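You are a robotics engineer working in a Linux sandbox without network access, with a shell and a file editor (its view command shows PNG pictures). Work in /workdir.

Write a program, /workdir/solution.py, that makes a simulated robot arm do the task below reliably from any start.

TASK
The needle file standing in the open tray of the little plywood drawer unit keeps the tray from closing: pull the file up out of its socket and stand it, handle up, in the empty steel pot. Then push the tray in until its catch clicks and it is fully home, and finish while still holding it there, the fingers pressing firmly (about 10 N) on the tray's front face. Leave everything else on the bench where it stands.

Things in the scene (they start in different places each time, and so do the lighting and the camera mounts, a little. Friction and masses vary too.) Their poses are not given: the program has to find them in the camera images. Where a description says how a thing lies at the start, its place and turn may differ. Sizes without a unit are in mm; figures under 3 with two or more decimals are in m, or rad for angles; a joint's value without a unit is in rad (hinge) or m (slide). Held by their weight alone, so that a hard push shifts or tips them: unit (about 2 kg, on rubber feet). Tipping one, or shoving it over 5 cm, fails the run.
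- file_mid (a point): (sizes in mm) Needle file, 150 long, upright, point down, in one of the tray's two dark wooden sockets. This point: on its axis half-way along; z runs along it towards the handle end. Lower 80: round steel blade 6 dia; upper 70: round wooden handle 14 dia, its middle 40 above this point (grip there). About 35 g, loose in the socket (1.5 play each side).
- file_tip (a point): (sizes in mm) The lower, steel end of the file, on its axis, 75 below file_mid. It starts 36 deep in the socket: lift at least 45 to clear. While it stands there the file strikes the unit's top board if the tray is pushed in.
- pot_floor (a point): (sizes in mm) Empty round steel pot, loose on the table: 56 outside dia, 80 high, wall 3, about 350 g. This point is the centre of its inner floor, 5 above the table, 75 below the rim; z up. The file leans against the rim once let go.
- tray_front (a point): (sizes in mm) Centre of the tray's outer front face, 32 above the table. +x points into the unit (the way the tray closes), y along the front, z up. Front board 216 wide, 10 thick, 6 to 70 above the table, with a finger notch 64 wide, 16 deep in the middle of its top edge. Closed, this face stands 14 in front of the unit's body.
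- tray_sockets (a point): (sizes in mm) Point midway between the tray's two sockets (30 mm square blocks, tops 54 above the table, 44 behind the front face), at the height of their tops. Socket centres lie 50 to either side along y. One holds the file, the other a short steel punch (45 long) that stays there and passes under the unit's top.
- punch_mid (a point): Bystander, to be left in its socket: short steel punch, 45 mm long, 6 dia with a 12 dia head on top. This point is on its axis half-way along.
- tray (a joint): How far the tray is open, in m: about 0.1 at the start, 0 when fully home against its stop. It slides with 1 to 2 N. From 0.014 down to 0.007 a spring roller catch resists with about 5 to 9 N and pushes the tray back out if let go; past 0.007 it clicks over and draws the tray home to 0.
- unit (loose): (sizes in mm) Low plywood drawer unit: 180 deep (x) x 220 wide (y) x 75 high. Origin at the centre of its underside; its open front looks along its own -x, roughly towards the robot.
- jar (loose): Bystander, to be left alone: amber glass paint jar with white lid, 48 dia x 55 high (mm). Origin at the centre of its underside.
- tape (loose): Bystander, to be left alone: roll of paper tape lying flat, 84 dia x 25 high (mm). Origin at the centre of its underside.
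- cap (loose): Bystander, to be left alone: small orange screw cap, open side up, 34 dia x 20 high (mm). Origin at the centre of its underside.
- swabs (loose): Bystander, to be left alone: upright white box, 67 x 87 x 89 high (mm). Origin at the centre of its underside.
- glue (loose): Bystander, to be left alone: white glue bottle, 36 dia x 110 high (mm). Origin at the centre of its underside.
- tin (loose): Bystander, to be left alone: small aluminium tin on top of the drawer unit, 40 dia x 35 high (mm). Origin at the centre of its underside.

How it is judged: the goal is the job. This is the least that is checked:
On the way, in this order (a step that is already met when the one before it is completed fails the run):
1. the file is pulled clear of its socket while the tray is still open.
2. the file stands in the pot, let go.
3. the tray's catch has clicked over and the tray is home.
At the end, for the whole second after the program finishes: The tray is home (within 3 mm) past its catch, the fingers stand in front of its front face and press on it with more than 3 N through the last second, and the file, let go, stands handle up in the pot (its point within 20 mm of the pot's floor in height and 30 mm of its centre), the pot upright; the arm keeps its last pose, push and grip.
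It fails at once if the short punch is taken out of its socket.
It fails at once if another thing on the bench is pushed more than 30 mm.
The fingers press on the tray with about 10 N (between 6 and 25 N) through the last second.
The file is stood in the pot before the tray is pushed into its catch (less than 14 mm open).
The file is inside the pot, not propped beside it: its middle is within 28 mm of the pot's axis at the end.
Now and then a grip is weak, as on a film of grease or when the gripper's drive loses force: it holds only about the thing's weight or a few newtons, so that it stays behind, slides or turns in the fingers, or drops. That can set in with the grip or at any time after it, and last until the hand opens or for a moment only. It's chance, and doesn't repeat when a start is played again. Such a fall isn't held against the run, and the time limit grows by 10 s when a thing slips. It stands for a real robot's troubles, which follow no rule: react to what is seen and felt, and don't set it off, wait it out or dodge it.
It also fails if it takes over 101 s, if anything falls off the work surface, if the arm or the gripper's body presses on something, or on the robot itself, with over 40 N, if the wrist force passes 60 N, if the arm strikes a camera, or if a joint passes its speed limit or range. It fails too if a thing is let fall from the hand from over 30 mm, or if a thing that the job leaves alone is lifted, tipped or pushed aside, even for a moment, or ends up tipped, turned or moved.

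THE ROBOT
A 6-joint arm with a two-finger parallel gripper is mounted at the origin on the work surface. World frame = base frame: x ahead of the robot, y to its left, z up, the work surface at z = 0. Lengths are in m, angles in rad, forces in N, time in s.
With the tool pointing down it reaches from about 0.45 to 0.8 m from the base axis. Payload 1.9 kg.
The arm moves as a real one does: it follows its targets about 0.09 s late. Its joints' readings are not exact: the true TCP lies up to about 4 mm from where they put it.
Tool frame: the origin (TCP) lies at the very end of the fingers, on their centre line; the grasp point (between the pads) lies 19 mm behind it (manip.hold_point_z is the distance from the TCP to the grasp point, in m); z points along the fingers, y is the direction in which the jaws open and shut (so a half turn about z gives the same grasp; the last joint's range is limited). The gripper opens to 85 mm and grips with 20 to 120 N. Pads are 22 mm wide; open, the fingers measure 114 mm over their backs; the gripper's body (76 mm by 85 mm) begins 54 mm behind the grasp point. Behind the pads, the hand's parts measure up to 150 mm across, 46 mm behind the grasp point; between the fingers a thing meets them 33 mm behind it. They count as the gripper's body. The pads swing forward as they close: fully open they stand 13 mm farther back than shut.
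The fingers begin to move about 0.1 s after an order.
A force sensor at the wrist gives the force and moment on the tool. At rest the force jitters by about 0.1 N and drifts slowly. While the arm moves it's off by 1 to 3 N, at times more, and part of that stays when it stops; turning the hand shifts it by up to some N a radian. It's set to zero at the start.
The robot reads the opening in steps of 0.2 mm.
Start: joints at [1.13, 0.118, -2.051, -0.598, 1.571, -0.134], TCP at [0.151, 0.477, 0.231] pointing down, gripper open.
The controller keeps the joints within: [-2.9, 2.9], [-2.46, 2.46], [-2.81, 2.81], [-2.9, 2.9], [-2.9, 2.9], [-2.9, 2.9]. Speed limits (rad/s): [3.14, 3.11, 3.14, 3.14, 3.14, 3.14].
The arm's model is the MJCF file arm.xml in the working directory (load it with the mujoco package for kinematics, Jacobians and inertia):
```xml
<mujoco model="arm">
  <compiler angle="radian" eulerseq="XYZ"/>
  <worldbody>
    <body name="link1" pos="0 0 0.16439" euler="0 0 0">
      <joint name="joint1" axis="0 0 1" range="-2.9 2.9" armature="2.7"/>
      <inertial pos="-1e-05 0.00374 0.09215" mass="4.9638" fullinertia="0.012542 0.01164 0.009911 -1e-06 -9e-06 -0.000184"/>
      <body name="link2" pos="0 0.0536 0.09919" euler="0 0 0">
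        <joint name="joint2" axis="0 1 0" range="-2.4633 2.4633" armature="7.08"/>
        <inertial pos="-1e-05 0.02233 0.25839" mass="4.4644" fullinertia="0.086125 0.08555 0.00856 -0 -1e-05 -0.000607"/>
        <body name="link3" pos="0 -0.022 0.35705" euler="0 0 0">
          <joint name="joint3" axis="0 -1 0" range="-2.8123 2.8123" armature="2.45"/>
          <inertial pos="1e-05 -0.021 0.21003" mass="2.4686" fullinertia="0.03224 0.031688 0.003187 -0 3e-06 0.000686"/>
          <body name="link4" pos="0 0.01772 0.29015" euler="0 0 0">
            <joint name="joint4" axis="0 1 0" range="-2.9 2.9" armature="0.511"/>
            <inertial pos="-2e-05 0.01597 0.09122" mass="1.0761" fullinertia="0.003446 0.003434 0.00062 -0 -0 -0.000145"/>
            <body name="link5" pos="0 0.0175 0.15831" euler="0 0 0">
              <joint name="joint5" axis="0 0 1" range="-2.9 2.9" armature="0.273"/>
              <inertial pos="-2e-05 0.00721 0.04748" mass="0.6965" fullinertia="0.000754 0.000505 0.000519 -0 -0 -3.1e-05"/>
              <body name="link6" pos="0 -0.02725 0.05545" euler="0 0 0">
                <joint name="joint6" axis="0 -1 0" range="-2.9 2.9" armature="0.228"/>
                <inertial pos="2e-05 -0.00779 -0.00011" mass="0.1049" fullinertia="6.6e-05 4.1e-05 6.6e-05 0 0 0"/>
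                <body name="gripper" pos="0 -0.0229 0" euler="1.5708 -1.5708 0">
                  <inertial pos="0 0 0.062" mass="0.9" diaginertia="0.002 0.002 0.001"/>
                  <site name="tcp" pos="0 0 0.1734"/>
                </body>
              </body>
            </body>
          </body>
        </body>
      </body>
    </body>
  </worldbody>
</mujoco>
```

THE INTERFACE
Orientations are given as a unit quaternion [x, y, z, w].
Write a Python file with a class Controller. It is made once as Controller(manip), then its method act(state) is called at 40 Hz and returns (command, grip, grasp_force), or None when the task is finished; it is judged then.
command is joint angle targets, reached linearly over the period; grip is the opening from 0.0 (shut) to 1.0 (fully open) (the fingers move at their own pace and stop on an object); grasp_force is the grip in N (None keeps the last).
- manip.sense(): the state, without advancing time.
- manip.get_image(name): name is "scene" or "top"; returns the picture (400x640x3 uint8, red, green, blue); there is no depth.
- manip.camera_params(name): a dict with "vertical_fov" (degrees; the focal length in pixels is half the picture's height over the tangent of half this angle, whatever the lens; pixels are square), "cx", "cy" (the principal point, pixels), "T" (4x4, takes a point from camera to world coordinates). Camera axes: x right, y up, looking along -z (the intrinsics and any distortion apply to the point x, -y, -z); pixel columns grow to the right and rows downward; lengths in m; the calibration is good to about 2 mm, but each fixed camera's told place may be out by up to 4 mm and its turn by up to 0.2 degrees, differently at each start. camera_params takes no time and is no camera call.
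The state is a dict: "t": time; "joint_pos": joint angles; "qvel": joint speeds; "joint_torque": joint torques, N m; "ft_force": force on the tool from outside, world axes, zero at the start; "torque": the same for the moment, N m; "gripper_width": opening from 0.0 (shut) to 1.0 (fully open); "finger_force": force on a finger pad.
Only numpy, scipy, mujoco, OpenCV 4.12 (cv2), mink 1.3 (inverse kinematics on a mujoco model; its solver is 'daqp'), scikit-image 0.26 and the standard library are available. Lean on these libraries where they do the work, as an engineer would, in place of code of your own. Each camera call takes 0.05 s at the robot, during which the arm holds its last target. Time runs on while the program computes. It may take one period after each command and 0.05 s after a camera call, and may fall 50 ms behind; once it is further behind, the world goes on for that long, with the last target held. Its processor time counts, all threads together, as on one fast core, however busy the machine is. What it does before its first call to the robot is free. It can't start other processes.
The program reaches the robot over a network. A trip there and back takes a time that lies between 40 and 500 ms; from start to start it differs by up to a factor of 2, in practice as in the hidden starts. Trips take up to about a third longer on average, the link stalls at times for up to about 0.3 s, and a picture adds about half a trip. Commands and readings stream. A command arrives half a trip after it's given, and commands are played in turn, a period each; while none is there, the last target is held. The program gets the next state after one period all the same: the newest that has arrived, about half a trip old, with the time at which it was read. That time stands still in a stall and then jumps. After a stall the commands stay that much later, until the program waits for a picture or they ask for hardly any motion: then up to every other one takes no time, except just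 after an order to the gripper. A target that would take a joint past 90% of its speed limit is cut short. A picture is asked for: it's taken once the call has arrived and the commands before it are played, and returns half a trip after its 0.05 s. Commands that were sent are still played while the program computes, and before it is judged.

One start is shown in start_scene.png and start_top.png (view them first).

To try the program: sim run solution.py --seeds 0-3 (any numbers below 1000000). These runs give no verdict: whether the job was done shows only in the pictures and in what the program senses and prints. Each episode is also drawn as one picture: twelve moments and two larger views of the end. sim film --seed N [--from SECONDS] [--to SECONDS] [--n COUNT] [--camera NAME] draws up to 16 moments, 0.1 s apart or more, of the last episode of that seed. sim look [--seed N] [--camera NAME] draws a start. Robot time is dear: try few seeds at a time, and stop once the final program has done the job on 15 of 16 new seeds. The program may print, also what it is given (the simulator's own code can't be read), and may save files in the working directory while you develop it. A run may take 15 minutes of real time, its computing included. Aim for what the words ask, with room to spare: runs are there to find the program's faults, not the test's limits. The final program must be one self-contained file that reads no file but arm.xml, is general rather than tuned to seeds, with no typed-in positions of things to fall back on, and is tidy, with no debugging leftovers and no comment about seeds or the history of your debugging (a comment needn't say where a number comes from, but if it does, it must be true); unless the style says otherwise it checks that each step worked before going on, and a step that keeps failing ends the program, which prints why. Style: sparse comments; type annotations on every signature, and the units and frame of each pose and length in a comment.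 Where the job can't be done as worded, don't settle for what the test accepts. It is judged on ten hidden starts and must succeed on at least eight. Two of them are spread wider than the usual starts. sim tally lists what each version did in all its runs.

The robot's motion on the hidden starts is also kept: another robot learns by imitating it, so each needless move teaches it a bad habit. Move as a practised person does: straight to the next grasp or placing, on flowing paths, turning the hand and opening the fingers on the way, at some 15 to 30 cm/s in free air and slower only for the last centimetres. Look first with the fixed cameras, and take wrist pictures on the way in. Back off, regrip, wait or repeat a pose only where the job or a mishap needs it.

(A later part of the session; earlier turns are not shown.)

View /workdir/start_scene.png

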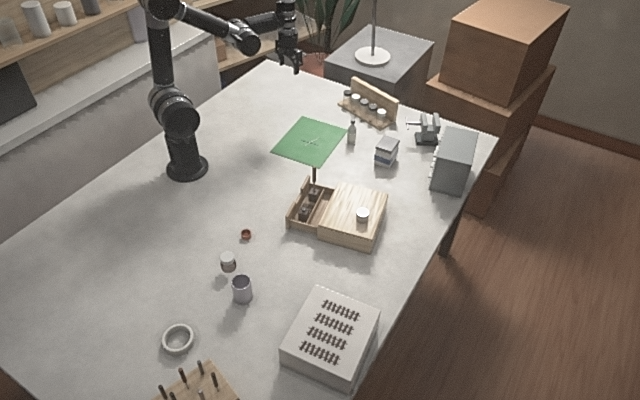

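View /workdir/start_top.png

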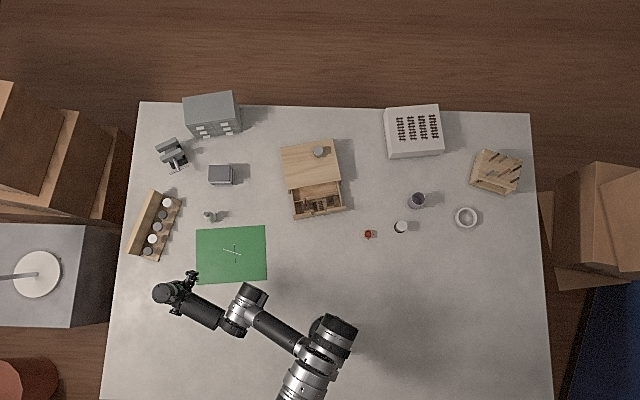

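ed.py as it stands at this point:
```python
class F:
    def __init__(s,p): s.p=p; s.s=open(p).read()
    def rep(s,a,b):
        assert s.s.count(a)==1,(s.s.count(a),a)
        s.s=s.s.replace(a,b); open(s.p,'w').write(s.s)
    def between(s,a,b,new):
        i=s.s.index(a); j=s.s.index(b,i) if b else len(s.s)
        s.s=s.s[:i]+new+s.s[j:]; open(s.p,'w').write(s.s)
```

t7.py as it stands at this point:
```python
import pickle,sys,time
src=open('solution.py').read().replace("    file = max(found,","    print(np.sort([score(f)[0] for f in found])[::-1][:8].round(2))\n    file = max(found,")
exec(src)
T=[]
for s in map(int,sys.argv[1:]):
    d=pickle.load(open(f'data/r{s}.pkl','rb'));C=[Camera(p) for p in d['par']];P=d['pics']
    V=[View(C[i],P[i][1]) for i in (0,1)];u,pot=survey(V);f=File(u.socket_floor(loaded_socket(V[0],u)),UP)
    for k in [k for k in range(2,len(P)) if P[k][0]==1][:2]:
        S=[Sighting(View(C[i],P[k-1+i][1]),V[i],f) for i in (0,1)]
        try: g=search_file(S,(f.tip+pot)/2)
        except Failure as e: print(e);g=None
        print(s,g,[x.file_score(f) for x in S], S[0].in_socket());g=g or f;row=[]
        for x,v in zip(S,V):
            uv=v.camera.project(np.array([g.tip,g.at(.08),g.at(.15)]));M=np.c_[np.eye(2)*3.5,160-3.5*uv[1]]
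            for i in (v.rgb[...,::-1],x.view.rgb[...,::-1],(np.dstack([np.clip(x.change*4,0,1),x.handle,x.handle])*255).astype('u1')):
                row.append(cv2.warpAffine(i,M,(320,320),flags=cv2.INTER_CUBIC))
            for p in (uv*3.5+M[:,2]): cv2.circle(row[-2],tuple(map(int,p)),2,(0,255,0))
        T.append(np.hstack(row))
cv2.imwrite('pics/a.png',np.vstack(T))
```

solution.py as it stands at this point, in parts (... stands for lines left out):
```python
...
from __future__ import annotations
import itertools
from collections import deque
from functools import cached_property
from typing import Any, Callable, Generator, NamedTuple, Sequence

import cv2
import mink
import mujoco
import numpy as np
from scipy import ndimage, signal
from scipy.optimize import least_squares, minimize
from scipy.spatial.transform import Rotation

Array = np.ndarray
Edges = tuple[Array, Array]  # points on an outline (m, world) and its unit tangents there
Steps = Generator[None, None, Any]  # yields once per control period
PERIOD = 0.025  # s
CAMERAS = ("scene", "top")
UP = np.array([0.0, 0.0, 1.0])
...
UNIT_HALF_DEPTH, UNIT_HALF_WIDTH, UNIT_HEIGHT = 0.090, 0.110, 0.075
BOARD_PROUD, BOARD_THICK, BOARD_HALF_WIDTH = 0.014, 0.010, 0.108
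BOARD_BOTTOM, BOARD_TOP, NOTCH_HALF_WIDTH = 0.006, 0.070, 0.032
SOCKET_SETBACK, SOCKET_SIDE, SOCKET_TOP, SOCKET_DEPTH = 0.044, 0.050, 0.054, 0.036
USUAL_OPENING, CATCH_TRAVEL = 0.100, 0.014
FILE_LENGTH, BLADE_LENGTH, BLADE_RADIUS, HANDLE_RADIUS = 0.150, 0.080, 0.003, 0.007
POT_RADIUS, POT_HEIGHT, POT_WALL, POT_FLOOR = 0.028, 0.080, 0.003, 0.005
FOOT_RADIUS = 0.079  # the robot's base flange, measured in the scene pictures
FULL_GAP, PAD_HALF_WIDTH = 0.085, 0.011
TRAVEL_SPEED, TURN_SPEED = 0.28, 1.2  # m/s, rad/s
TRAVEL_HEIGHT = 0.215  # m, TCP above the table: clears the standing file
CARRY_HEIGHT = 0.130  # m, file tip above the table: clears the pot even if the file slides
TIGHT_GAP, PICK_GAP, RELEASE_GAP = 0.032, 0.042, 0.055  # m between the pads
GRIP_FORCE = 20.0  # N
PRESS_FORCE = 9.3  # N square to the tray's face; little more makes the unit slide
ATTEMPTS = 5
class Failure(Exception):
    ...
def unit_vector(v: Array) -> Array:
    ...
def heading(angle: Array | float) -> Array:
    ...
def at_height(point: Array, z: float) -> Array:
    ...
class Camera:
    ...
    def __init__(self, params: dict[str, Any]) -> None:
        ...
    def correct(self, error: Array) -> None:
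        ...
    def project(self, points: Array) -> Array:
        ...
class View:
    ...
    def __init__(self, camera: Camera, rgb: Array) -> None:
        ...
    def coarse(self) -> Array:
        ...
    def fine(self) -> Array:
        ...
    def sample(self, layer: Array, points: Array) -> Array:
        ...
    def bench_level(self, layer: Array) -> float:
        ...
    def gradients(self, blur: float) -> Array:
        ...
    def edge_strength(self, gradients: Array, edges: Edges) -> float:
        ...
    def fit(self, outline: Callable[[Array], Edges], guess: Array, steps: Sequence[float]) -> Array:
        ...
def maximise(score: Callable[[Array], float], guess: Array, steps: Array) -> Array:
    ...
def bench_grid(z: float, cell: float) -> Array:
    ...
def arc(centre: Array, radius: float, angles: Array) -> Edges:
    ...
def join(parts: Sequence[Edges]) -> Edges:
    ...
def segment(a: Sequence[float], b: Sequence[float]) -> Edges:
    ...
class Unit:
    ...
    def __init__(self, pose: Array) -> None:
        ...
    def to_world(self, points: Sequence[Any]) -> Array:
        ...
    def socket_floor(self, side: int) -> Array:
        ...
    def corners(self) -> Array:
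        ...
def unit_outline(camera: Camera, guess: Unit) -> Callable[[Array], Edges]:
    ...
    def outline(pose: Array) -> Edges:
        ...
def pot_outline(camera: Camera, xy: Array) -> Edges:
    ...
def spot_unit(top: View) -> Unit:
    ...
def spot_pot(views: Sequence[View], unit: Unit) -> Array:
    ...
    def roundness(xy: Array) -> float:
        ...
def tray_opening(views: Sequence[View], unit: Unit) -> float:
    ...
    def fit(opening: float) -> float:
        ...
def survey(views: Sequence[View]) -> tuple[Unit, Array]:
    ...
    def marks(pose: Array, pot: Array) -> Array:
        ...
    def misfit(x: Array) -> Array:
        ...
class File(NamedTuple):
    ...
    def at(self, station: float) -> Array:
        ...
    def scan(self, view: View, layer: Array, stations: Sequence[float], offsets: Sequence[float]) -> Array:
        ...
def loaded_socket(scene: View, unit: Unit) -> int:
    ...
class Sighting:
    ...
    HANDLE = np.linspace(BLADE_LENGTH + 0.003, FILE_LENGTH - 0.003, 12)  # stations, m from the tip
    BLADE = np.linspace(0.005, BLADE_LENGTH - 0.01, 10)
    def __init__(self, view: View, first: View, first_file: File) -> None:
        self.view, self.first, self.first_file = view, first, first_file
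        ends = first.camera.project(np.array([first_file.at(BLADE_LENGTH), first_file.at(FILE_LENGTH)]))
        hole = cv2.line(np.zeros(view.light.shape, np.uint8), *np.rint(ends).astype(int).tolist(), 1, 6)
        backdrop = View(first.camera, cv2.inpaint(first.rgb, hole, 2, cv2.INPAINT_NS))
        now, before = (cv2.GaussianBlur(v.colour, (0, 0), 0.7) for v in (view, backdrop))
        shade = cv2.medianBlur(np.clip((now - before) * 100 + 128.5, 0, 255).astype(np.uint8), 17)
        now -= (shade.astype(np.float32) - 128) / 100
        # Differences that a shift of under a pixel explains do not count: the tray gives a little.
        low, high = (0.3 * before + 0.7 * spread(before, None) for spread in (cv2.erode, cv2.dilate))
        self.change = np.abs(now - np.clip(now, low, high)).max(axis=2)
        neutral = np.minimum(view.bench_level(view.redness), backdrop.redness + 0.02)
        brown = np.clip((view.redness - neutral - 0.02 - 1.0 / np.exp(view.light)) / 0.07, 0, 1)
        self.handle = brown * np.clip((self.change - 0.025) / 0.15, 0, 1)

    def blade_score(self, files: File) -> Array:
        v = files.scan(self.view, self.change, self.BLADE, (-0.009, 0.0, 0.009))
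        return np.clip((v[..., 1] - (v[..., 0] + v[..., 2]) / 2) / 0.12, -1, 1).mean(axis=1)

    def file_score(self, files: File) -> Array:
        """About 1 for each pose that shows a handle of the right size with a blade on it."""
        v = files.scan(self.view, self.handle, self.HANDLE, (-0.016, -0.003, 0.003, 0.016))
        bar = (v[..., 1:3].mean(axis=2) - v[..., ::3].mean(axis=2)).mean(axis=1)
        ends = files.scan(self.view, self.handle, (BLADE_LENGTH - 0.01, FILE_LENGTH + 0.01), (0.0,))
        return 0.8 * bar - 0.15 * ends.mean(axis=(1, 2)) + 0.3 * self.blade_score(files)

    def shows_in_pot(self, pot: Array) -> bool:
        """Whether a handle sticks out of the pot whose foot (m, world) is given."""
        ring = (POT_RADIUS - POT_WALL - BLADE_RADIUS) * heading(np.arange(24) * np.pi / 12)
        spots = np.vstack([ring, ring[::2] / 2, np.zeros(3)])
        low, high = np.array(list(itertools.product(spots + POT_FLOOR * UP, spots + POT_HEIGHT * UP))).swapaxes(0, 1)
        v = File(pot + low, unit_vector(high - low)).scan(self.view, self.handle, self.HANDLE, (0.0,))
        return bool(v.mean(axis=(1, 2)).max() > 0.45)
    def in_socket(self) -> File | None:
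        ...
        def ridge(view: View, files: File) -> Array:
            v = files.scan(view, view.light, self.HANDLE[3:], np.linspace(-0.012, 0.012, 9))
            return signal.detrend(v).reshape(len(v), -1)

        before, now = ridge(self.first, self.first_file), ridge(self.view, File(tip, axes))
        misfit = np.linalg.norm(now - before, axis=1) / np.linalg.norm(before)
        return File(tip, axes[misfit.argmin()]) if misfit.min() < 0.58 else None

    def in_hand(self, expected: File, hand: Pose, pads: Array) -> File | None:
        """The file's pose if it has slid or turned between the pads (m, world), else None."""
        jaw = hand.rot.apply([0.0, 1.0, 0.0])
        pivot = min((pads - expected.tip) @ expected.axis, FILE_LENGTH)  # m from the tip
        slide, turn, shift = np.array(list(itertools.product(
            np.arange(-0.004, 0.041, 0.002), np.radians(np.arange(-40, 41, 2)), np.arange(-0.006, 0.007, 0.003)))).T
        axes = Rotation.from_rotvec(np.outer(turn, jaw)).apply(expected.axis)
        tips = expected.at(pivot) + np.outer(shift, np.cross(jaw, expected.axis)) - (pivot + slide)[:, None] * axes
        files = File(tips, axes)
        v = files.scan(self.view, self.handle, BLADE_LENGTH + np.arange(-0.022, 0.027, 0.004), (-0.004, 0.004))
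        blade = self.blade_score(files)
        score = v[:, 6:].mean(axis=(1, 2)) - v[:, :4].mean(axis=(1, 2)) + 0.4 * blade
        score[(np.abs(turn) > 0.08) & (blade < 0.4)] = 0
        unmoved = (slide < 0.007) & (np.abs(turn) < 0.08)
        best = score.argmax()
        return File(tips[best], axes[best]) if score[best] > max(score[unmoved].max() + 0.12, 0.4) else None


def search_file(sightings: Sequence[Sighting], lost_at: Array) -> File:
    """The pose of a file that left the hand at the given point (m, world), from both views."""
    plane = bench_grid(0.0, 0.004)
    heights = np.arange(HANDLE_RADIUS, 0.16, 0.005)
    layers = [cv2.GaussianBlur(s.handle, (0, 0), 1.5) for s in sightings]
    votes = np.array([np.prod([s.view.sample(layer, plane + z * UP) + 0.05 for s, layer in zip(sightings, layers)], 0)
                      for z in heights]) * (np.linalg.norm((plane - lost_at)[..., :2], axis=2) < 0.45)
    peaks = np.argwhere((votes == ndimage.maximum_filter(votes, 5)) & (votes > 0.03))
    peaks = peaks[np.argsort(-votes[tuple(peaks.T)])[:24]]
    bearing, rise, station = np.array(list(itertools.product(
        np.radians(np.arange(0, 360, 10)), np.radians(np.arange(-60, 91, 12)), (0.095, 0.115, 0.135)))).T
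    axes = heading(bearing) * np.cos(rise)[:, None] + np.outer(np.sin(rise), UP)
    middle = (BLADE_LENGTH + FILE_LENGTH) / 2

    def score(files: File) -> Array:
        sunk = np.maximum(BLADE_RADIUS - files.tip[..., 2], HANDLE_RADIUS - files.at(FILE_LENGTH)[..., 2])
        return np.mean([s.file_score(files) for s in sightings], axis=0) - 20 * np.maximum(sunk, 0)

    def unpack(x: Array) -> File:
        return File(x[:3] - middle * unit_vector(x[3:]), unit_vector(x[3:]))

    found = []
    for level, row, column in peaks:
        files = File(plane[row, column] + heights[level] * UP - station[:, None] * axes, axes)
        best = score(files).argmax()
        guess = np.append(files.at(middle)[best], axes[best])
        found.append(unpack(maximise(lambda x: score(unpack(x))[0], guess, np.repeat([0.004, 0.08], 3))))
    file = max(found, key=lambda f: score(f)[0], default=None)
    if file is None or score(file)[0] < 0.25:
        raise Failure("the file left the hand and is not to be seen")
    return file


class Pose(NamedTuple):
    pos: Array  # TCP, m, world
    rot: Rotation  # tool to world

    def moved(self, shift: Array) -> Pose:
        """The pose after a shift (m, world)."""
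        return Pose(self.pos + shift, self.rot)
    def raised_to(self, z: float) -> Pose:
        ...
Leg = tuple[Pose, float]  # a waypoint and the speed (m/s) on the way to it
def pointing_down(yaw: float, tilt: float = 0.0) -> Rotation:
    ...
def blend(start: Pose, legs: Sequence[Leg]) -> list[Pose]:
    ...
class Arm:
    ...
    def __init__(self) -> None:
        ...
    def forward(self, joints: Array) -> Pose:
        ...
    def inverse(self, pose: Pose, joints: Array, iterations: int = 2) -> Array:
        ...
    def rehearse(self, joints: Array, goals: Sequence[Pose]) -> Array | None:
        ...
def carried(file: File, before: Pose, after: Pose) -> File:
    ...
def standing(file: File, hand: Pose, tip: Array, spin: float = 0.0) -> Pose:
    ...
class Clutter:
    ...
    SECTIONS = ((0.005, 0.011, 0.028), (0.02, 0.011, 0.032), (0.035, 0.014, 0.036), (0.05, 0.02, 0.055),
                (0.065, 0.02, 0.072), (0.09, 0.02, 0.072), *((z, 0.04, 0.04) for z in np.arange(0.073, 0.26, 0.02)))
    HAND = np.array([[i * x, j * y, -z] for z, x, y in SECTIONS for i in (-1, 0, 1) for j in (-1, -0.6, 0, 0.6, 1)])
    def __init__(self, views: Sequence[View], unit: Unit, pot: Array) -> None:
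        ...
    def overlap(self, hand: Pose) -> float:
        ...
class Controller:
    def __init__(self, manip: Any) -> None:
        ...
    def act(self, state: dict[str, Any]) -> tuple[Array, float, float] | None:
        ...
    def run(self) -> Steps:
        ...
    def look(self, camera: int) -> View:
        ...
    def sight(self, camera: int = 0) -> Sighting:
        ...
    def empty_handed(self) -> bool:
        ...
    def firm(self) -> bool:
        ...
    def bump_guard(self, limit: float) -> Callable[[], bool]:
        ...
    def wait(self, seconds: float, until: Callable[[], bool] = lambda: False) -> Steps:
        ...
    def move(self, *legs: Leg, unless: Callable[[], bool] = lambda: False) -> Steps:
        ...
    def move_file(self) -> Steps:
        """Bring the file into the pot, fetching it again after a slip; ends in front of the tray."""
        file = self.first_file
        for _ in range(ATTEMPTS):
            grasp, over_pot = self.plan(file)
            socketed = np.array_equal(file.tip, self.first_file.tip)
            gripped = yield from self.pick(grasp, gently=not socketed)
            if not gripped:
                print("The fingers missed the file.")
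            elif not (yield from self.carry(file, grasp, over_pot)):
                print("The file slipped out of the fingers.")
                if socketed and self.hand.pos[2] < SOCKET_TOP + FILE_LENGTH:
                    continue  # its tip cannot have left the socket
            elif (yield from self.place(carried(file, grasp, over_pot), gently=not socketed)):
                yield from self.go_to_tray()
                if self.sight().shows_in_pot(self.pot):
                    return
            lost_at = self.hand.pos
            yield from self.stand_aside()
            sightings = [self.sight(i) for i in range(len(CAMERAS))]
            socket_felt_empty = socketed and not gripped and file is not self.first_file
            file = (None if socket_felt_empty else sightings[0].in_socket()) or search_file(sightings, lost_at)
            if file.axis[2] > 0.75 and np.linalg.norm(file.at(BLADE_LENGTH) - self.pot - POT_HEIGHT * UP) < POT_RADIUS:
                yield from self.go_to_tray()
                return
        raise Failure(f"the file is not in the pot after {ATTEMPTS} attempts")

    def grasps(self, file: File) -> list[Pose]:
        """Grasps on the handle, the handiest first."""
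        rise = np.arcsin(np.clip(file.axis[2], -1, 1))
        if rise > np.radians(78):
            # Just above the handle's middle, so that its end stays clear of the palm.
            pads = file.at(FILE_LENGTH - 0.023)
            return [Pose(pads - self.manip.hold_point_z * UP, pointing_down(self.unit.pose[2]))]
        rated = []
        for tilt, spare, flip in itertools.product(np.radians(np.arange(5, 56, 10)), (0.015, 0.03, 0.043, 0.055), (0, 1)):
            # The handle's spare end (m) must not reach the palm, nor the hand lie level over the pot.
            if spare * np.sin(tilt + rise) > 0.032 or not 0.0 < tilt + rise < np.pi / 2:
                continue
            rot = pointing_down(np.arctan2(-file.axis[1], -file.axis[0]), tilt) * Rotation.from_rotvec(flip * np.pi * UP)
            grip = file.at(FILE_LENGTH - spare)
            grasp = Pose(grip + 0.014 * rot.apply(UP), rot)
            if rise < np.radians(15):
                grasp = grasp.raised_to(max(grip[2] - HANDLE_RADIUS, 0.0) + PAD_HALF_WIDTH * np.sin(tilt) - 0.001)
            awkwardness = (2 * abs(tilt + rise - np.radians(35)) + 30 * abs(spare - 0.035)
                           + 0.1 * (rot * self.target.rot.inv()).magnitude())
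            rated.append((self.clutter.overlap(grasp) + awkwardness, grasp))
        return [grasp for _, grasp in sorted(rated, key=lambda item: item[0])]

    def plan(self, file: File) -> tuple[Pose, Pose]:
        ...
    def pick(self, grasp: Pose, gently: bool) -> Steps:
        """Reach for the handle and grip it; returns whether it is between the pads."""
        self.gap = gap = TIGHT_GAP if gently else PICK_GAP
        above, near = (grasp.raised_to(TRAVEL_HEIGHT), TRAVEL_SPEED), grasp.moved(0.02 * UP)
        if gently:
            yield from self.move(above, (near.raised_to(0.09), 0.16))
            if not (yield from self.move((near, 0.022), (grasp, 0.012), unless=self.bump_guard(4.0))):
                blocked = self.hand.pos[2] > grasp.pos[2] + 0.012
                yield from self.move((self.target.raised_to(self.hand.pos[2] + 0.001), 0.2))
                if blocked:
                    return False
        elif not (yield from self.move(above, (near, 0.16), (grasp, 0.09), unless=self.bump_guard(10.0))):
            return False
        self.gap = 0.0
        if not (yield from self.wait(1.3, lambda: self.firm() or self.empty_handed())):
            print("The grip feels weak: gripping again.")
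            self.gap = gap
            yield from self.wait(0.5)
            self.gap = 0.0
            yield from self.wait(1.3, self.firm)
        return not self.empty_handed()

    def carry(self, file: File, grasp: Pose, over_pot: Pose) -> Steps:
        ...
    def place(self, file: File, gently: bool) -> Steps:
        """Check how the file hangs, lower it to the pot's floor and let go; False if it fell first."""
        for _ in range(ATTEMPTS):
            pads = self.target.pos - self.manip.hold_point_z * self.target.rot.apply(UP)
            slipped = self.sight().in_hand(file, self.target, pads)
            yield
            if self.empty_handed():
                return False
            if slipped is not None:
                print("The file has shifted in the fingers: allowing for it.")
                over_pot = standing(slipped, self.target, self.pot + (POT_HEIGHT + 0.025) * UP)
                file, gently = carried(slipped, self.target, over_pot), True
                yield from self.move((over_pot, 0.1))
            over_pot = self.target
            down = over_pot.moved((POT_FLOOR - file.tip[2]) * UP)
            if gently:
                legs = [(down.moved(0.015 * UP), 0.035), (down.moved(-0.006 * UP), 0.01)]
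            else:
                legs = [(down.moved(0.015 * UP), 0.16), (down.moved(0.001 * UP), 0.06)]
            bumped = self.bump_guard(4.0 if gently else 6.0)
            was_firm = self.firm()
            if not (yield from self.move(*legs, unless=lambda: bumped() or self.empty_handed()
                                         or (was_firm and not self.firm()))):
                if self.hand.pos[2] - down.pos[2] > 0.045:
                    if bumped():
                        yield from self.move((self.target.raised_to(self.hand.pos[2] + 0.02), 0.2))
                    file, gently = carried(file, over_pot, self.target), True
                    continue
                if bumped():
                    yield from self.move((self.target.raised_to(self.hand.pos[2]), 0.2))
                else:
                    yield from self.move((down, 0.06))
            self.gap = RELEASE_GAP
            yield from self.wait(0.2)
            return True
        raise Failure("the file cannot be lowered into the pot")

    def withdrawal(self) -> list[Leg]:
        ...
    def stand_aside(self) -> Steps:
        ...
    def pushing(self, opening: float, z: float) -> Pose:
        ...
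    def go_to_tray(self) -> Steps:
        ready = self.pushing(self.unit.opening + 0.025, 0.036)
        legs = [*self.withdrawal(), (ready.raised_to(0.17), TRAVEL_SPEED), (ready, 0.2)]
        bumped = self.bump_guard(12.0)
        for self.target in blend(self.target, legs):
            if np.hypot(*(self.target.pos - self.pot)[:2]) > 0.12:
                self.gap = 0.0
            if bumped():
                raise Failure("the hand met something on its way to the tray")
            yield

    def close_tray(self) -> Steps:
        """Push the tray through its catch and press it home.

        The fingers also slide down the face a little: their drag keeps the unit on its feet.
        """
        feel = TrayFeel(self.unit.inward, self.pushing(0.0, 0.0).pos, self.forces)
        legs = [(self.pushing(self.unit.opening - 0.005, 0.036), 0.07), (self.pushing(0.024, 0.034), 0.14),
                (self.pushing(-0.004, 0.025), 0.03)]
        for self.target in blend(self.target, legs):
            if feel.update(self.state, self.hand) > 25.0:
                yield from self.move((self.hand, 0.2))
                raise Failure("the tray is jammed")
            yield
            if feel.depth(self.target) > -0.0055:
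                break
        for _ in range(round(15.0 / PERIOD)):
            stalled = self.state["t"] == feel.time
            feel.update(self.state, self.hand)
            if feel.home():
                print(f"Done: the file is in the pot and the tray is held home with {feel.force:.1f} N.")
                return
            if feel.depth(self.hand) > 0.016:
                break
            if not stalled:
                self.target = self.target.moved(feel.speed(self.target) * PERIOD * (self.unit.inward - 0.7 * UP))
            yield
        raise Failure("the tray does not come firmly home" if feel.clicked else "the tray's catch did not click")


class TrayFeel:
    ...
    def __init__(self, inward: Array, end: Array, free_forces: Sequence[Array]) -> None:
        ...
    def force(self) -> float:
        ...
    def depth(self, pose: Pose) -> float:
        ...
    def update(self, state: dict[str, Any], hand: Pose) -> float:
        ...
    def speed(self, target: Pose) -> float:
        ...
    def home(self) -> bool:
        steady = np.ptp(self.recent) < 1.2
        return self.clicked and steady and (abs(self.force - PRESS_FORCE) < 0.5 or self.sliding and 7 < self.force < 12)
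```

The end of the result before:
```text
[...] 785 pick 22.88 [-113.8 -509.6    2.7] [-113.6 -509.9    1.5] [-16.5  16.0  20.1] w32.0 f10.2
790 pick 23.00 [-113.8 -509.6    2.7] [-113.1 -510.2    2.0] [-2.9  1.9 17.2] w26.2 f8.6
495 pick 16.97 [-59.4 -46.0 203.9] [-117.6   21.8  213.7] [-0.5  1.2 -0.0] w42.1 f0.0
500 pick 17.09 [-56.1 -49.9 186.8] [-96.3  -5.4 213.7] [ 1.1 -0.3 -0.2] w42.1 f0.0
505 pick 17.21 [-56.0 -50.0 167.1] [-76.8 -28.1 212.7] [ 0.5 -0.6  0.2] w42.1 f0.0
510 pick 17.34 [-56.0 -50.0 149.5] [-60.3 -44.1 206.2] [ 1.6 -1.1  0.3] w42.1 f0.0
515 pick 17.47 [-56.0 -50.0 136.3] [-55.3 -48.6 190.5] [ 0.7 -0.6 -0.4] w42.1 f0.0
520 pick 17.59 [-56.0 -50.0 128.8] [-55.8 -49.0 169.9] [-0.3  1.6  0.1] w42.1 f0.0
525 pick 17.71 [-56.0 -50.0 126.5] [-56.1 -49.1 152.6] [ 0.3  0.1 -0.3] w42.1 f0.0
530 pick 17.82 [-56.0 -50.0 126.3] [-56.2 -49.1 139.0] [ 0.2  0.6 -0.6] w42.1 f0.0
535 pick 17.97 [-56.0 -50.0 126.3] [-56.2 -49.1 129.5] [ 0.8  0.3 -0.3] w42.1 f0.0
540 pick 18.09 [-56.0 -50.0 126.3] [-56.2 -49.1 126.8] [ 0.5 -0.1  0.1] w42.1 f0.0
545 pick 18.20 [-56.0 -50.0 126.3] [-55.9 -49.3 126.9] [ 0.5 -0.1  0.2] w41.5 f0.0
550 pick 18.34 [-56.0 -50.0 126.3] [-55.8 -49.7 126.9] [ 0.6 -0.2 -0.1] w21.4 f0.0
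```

```bash
cd /workdir; python - <<'E'
from ed import F
f=F('solution.py')
f.rep("self.view, self.first, self.first_file = view, first, first_file","self.view = view")
f.between("    def file_score","    def in_hand",'''    def file_score(self, files: File) -> Array:
        """Up to about 1 for each pose: how much handle and blade it explains, less what it misses."""
        v = files.scan(self.view, self.handle, self.HANDLE, (-0.014, -0.004, 0.0, 0.004, 0.014))
        handle = v[..., 1:4].mean(axis=(1, 2)) - 0.6 * v[..., ::4].mean(axis=(1, 2)) - 0.25
        beyond = files.scan(self.view, self.handle, (*self.BLADE[-3:], FILE_LENGTH + 0.008), (0.0,)).mean(axis=(1, 2))
        broadside = np.linalg.norm(np.cross(files.axis, unit_vector(self.view.camera.pos - files.tip)), axis=-1)
        return (0.2 + 0.8 * broadside) * handle + broadside * (0.35 * self.blade_score(files) - 0.5 * beyond)

''')
f.between("def search_file","class Pose",'''def poses_in_pot(pot: Array) -> File:
    """The ways the file can stand in the pot whose foot (m, world) is given."""
    ring = (POT_RADIUS - POT_WALL - BLADE_RADIUS) * heading(np.arange(32) * np.pi / 16)
    spots = np.vstack([ring, 0.75 * ring[::2], 0.4 * ring[::4], np.zeros(3)])
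    low, high = np.array(list(itertools.product(spots + POT_FLOOR * UP, spots + POT_HEIGHT * UP))).swapaxes(0, 1)
    return File(pot + low, unit_vector(high - low))


def seen_in_pot(sightings: Sequence[Sighting], pot: Array) -> bool:
    """Whether all the views show one handle sticking out of the pot (foot: m, world)."""
    files = poses_in_pot(pot)
    cover = [files.scan(s.view, s.handle, s.HANDLE, (0.0,)).mean(axis=(1, 2)) for s in sightings]
    return bool(np.min(cover, axis=0).max() > 0.45)


def search_file(sightings: Sequence[Sighting], lost_at: Array, socket: Array | None) -> File:
    """The pose of a file that left the hand at lost_at, perhaps back on the socket's floor (both m, world)."""
    middle = (BLADE_LENGTH + FILE_LENGTH) / 2  # m from the tip
    scatter = np.vstack([np.zeros(6), np.random.default_rng(0).normal(size=(200, 6))])

    def score(files: File) -> Array:
        sunk = np.maximum(BLADE_RADIUS - files.tip[..., 2], HANDLE_RADIUS - files.at(FILE_LENGTH)[..., 2])
        return np.mean([s.file_score(files) for s in sightings], axis=0) - 20 * np.maximum(sunk, 0)

    def best_of(files: File) -> File:
        best = score(files).argmax()
        return File(files.tip[best], files.axis[best])

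    def refine(file: File) -> File:
        for spread in 0.006 * (-0.78) ** np.arange(9):
            axes = unit_vector(file.axis + 20 * spread * scatter[:, 3:])
            file = best_of(File(file.at(middle) + spread * scatter[:, :3] - middle * axes, axes))
        return file

    plane, heights = bench_grid(0.0, 0.004), np.arange(HANDLE_RADIUS, 0.16, 0.005)
    layers = [cv2.GaussianBlur(s.handle, (0, 0), 2.0) for s in sightings]
    votes = np.array([np.prod([s.view.sample(layer, plane + z * UP) + 0.05 for s, layer in zip(sightings, layers)], 0)
                      for z in heights]) * (np.linalg.norm((plane - lost_at)[..., :2], axis=2) < 0.45)
    peaks = np.argwhere((votes == ndimage.maximum_filter(votes, 5)) & (votes > 0.03))
    bearing, rise, station = np.array(list(itertools.product(
        np.radians(np.arange(0, 360, 10)), np.radians(np.arange(-60, 91, 12)), (0.095, 0.115, 0.135)))).T
    directions = heading(bearing) * np.cos(rise)[:, None] + np.outer(np.sin(rise), UP)
    found = []
    for level, row, column in peaks[np.argsort(-votes[tuple(peaks.T)])[:14]]:
        point = plane[row, column] + heights[level] * UP
        file = refine(best_of(File(point - station[:, None] * directions, directions)))
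        found += [file, refine(File(file.at(2 * middle), -file.axis))]
    file = max(found, key=lambda f: score(f)[0], default=None)
    confidence = 0.0 if file is None else score(file)[0]
    if socket is not None:
        side = unit_vector(np.cross(UP, sightings[0].view.camera.pos - socket))
        leans = unit_vector(UP + np.outer(np.linspace(-0.07, 0.07, 15), side))
        socketed = best_of(File(np.tile(socket, (len(leans), 1)), leans))
        if confidence < max(score(socketed)[0] + 0.15, 0.2):
            return socketed
    if confidence < 0.15:
        raise Failure("the file left the hand and is not to be seen")
    return file


''')
f.rep("ndimage, signal","ndimage")
f.between("                if self.sight().shows_in_pot","        raise Failure(f\"the file is not",'''                if seen_in_pot([self.sight(i) for i in range(1 if socketed else len(CAMERAS))], self.pot):
                    return
            lost_at = self.hand.pos
            yield from self.stand_aside()
            sightings = [self.sight(i) for i in range(len(CAMERAS))]
            if seen_in_pot(sightings, self.pot):
                yield from self.go_to_tray()
                return
            felt_empty = socketed and not gripped and file is not self.first_file
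            file = search_file(sightings, lost_at, None if felt_empty else self.first_file.tip)
''')
f.rep("""        bumped = self.bump_guard(12.0)
        for self.target""","        for self.target")
f.rep("""            if bumped():
                raise""","""            if np.linalg.norm(self.forces[-1]) > 25.0 and self.gap == 0.0:
                raise""")
f.rep("(near, 0.022), (grasp, 0.012), unless=self.bump_guard(4.0)","(grasp.moved(0.008 * UP), 0.02), (grasp, 0.005),\n                                         unless=self.bump_guard(3.0)")
f.rep("self.hand.pos[2] + 0.001), 0.2","self.hand.pos[2] + 0.0025), 0.2")
f.rep("np.sin(tilt) - 0.001)","np.sin(tilt))")
f.rep("raised_to(self.hand.pos[2]), 0.2","raised_to(self.hand.pos[2] + 0.002), 0.2")
f.rep("(down.moved(-0.006 * UP), 0.01)","(down.moved(-0.003 * UP), 0.01)")
f.rep("return self.clicked and steady and (abs(self.force - PRESS_FORCE) < 0.5 or self.sliding and 7 < self.force < 12)","enough = 7.0 if self.sliding else PRESS_FORCE - 0.5\n        return self.clicked and steady and enough < self.force < 13.0")
f.rep("0.00011 *","0.0001 *")
f=F('t7.py')
f.rep("g=search_file(S,(f.tip+pot)/2)","t=time.process_time();g=search_file(S,(f.tip+pot)/2,f.tip);print('%.1fs'%(time.process_time()-t))")
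f.rep("S[0].in_socket()","seen_in_pot(S,pot)")
E
python t7.py 1016 1017 1018 1020 1023 1021
```

View /workdir/pics/a.png

```text
[1.04 0.72 0.39 0.25 0.22 0.19 0.18 0.17]
2.1s
1016 File(tip=array([ 0.48533588, -0.28694926,  0.00398089]), axis=array([-0.0731308 , -0.99707462,  0.02222816])) [array([0.0009301]), array([0.03700984])] False
[0.38 0.36 0.11 0.1  0.1  0.08 0.08 0.07]
2.1s
1017 File(tip=array([ 0.36906873, -0.31777083,  0.01201328]), axis=array([-0.50521181, -0.15187072,  0.84952711])) [array([-0.13925187]), array([-0.10354898])] True
[0.36 0.35 0.35 0.34 0.32 0.31 0.3  0.3 ]
2.1s
1018 File(tip=array([0.45421842, 0.21281989, 0.24540087]), axis=array([ 0.05232899, -0.28166964, -0.95808345])) [array([0.39206963]), array([0.01694576])] False
[0.32 0.32 0.31 0.31 0.28 0.23 0.23 0.22]
2.0s
1018 File(tip=array([0.46044207, 0.17630186, 0.018     ]), axis=array([-0.00856447, -0.00516139,  0.99995   ])) [array([0.36130136]), array([0.08659401])] False
[0.45 0.4  0.21 0.21 0.21 0.21 0.19 0.19]
1.9s
1020 File(tip=array([ 0.43237839, -0.23984125,  0.02367744]), axis=array([-0.06035394, -0.58824126,  0.80643017])) [array([0.09168233]), array([0.08543179])] True
[0.9  0.9  0.61 0.61 0.44 0.42 0.42 0.41]
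1.8s
1023 File(tip=array([0.52902411, 0.00334851, 0.0035571 ]), axis=array([-0.12471749, -0.99190605,  0.02383148])) [array([-0.12173469]), array([0.06750206])] False
[1.03 0.72 0.21 0.18 0.18 0.17 0.16 0.15]
2.0s
1021 File(tip=array([ 0.43330098, -0.11107878,  0.00307239]), axis=array([-0.25638252, -0.96619236,  0.02720896])) [array([0.04737598]), array([-0.08374738])] False
```

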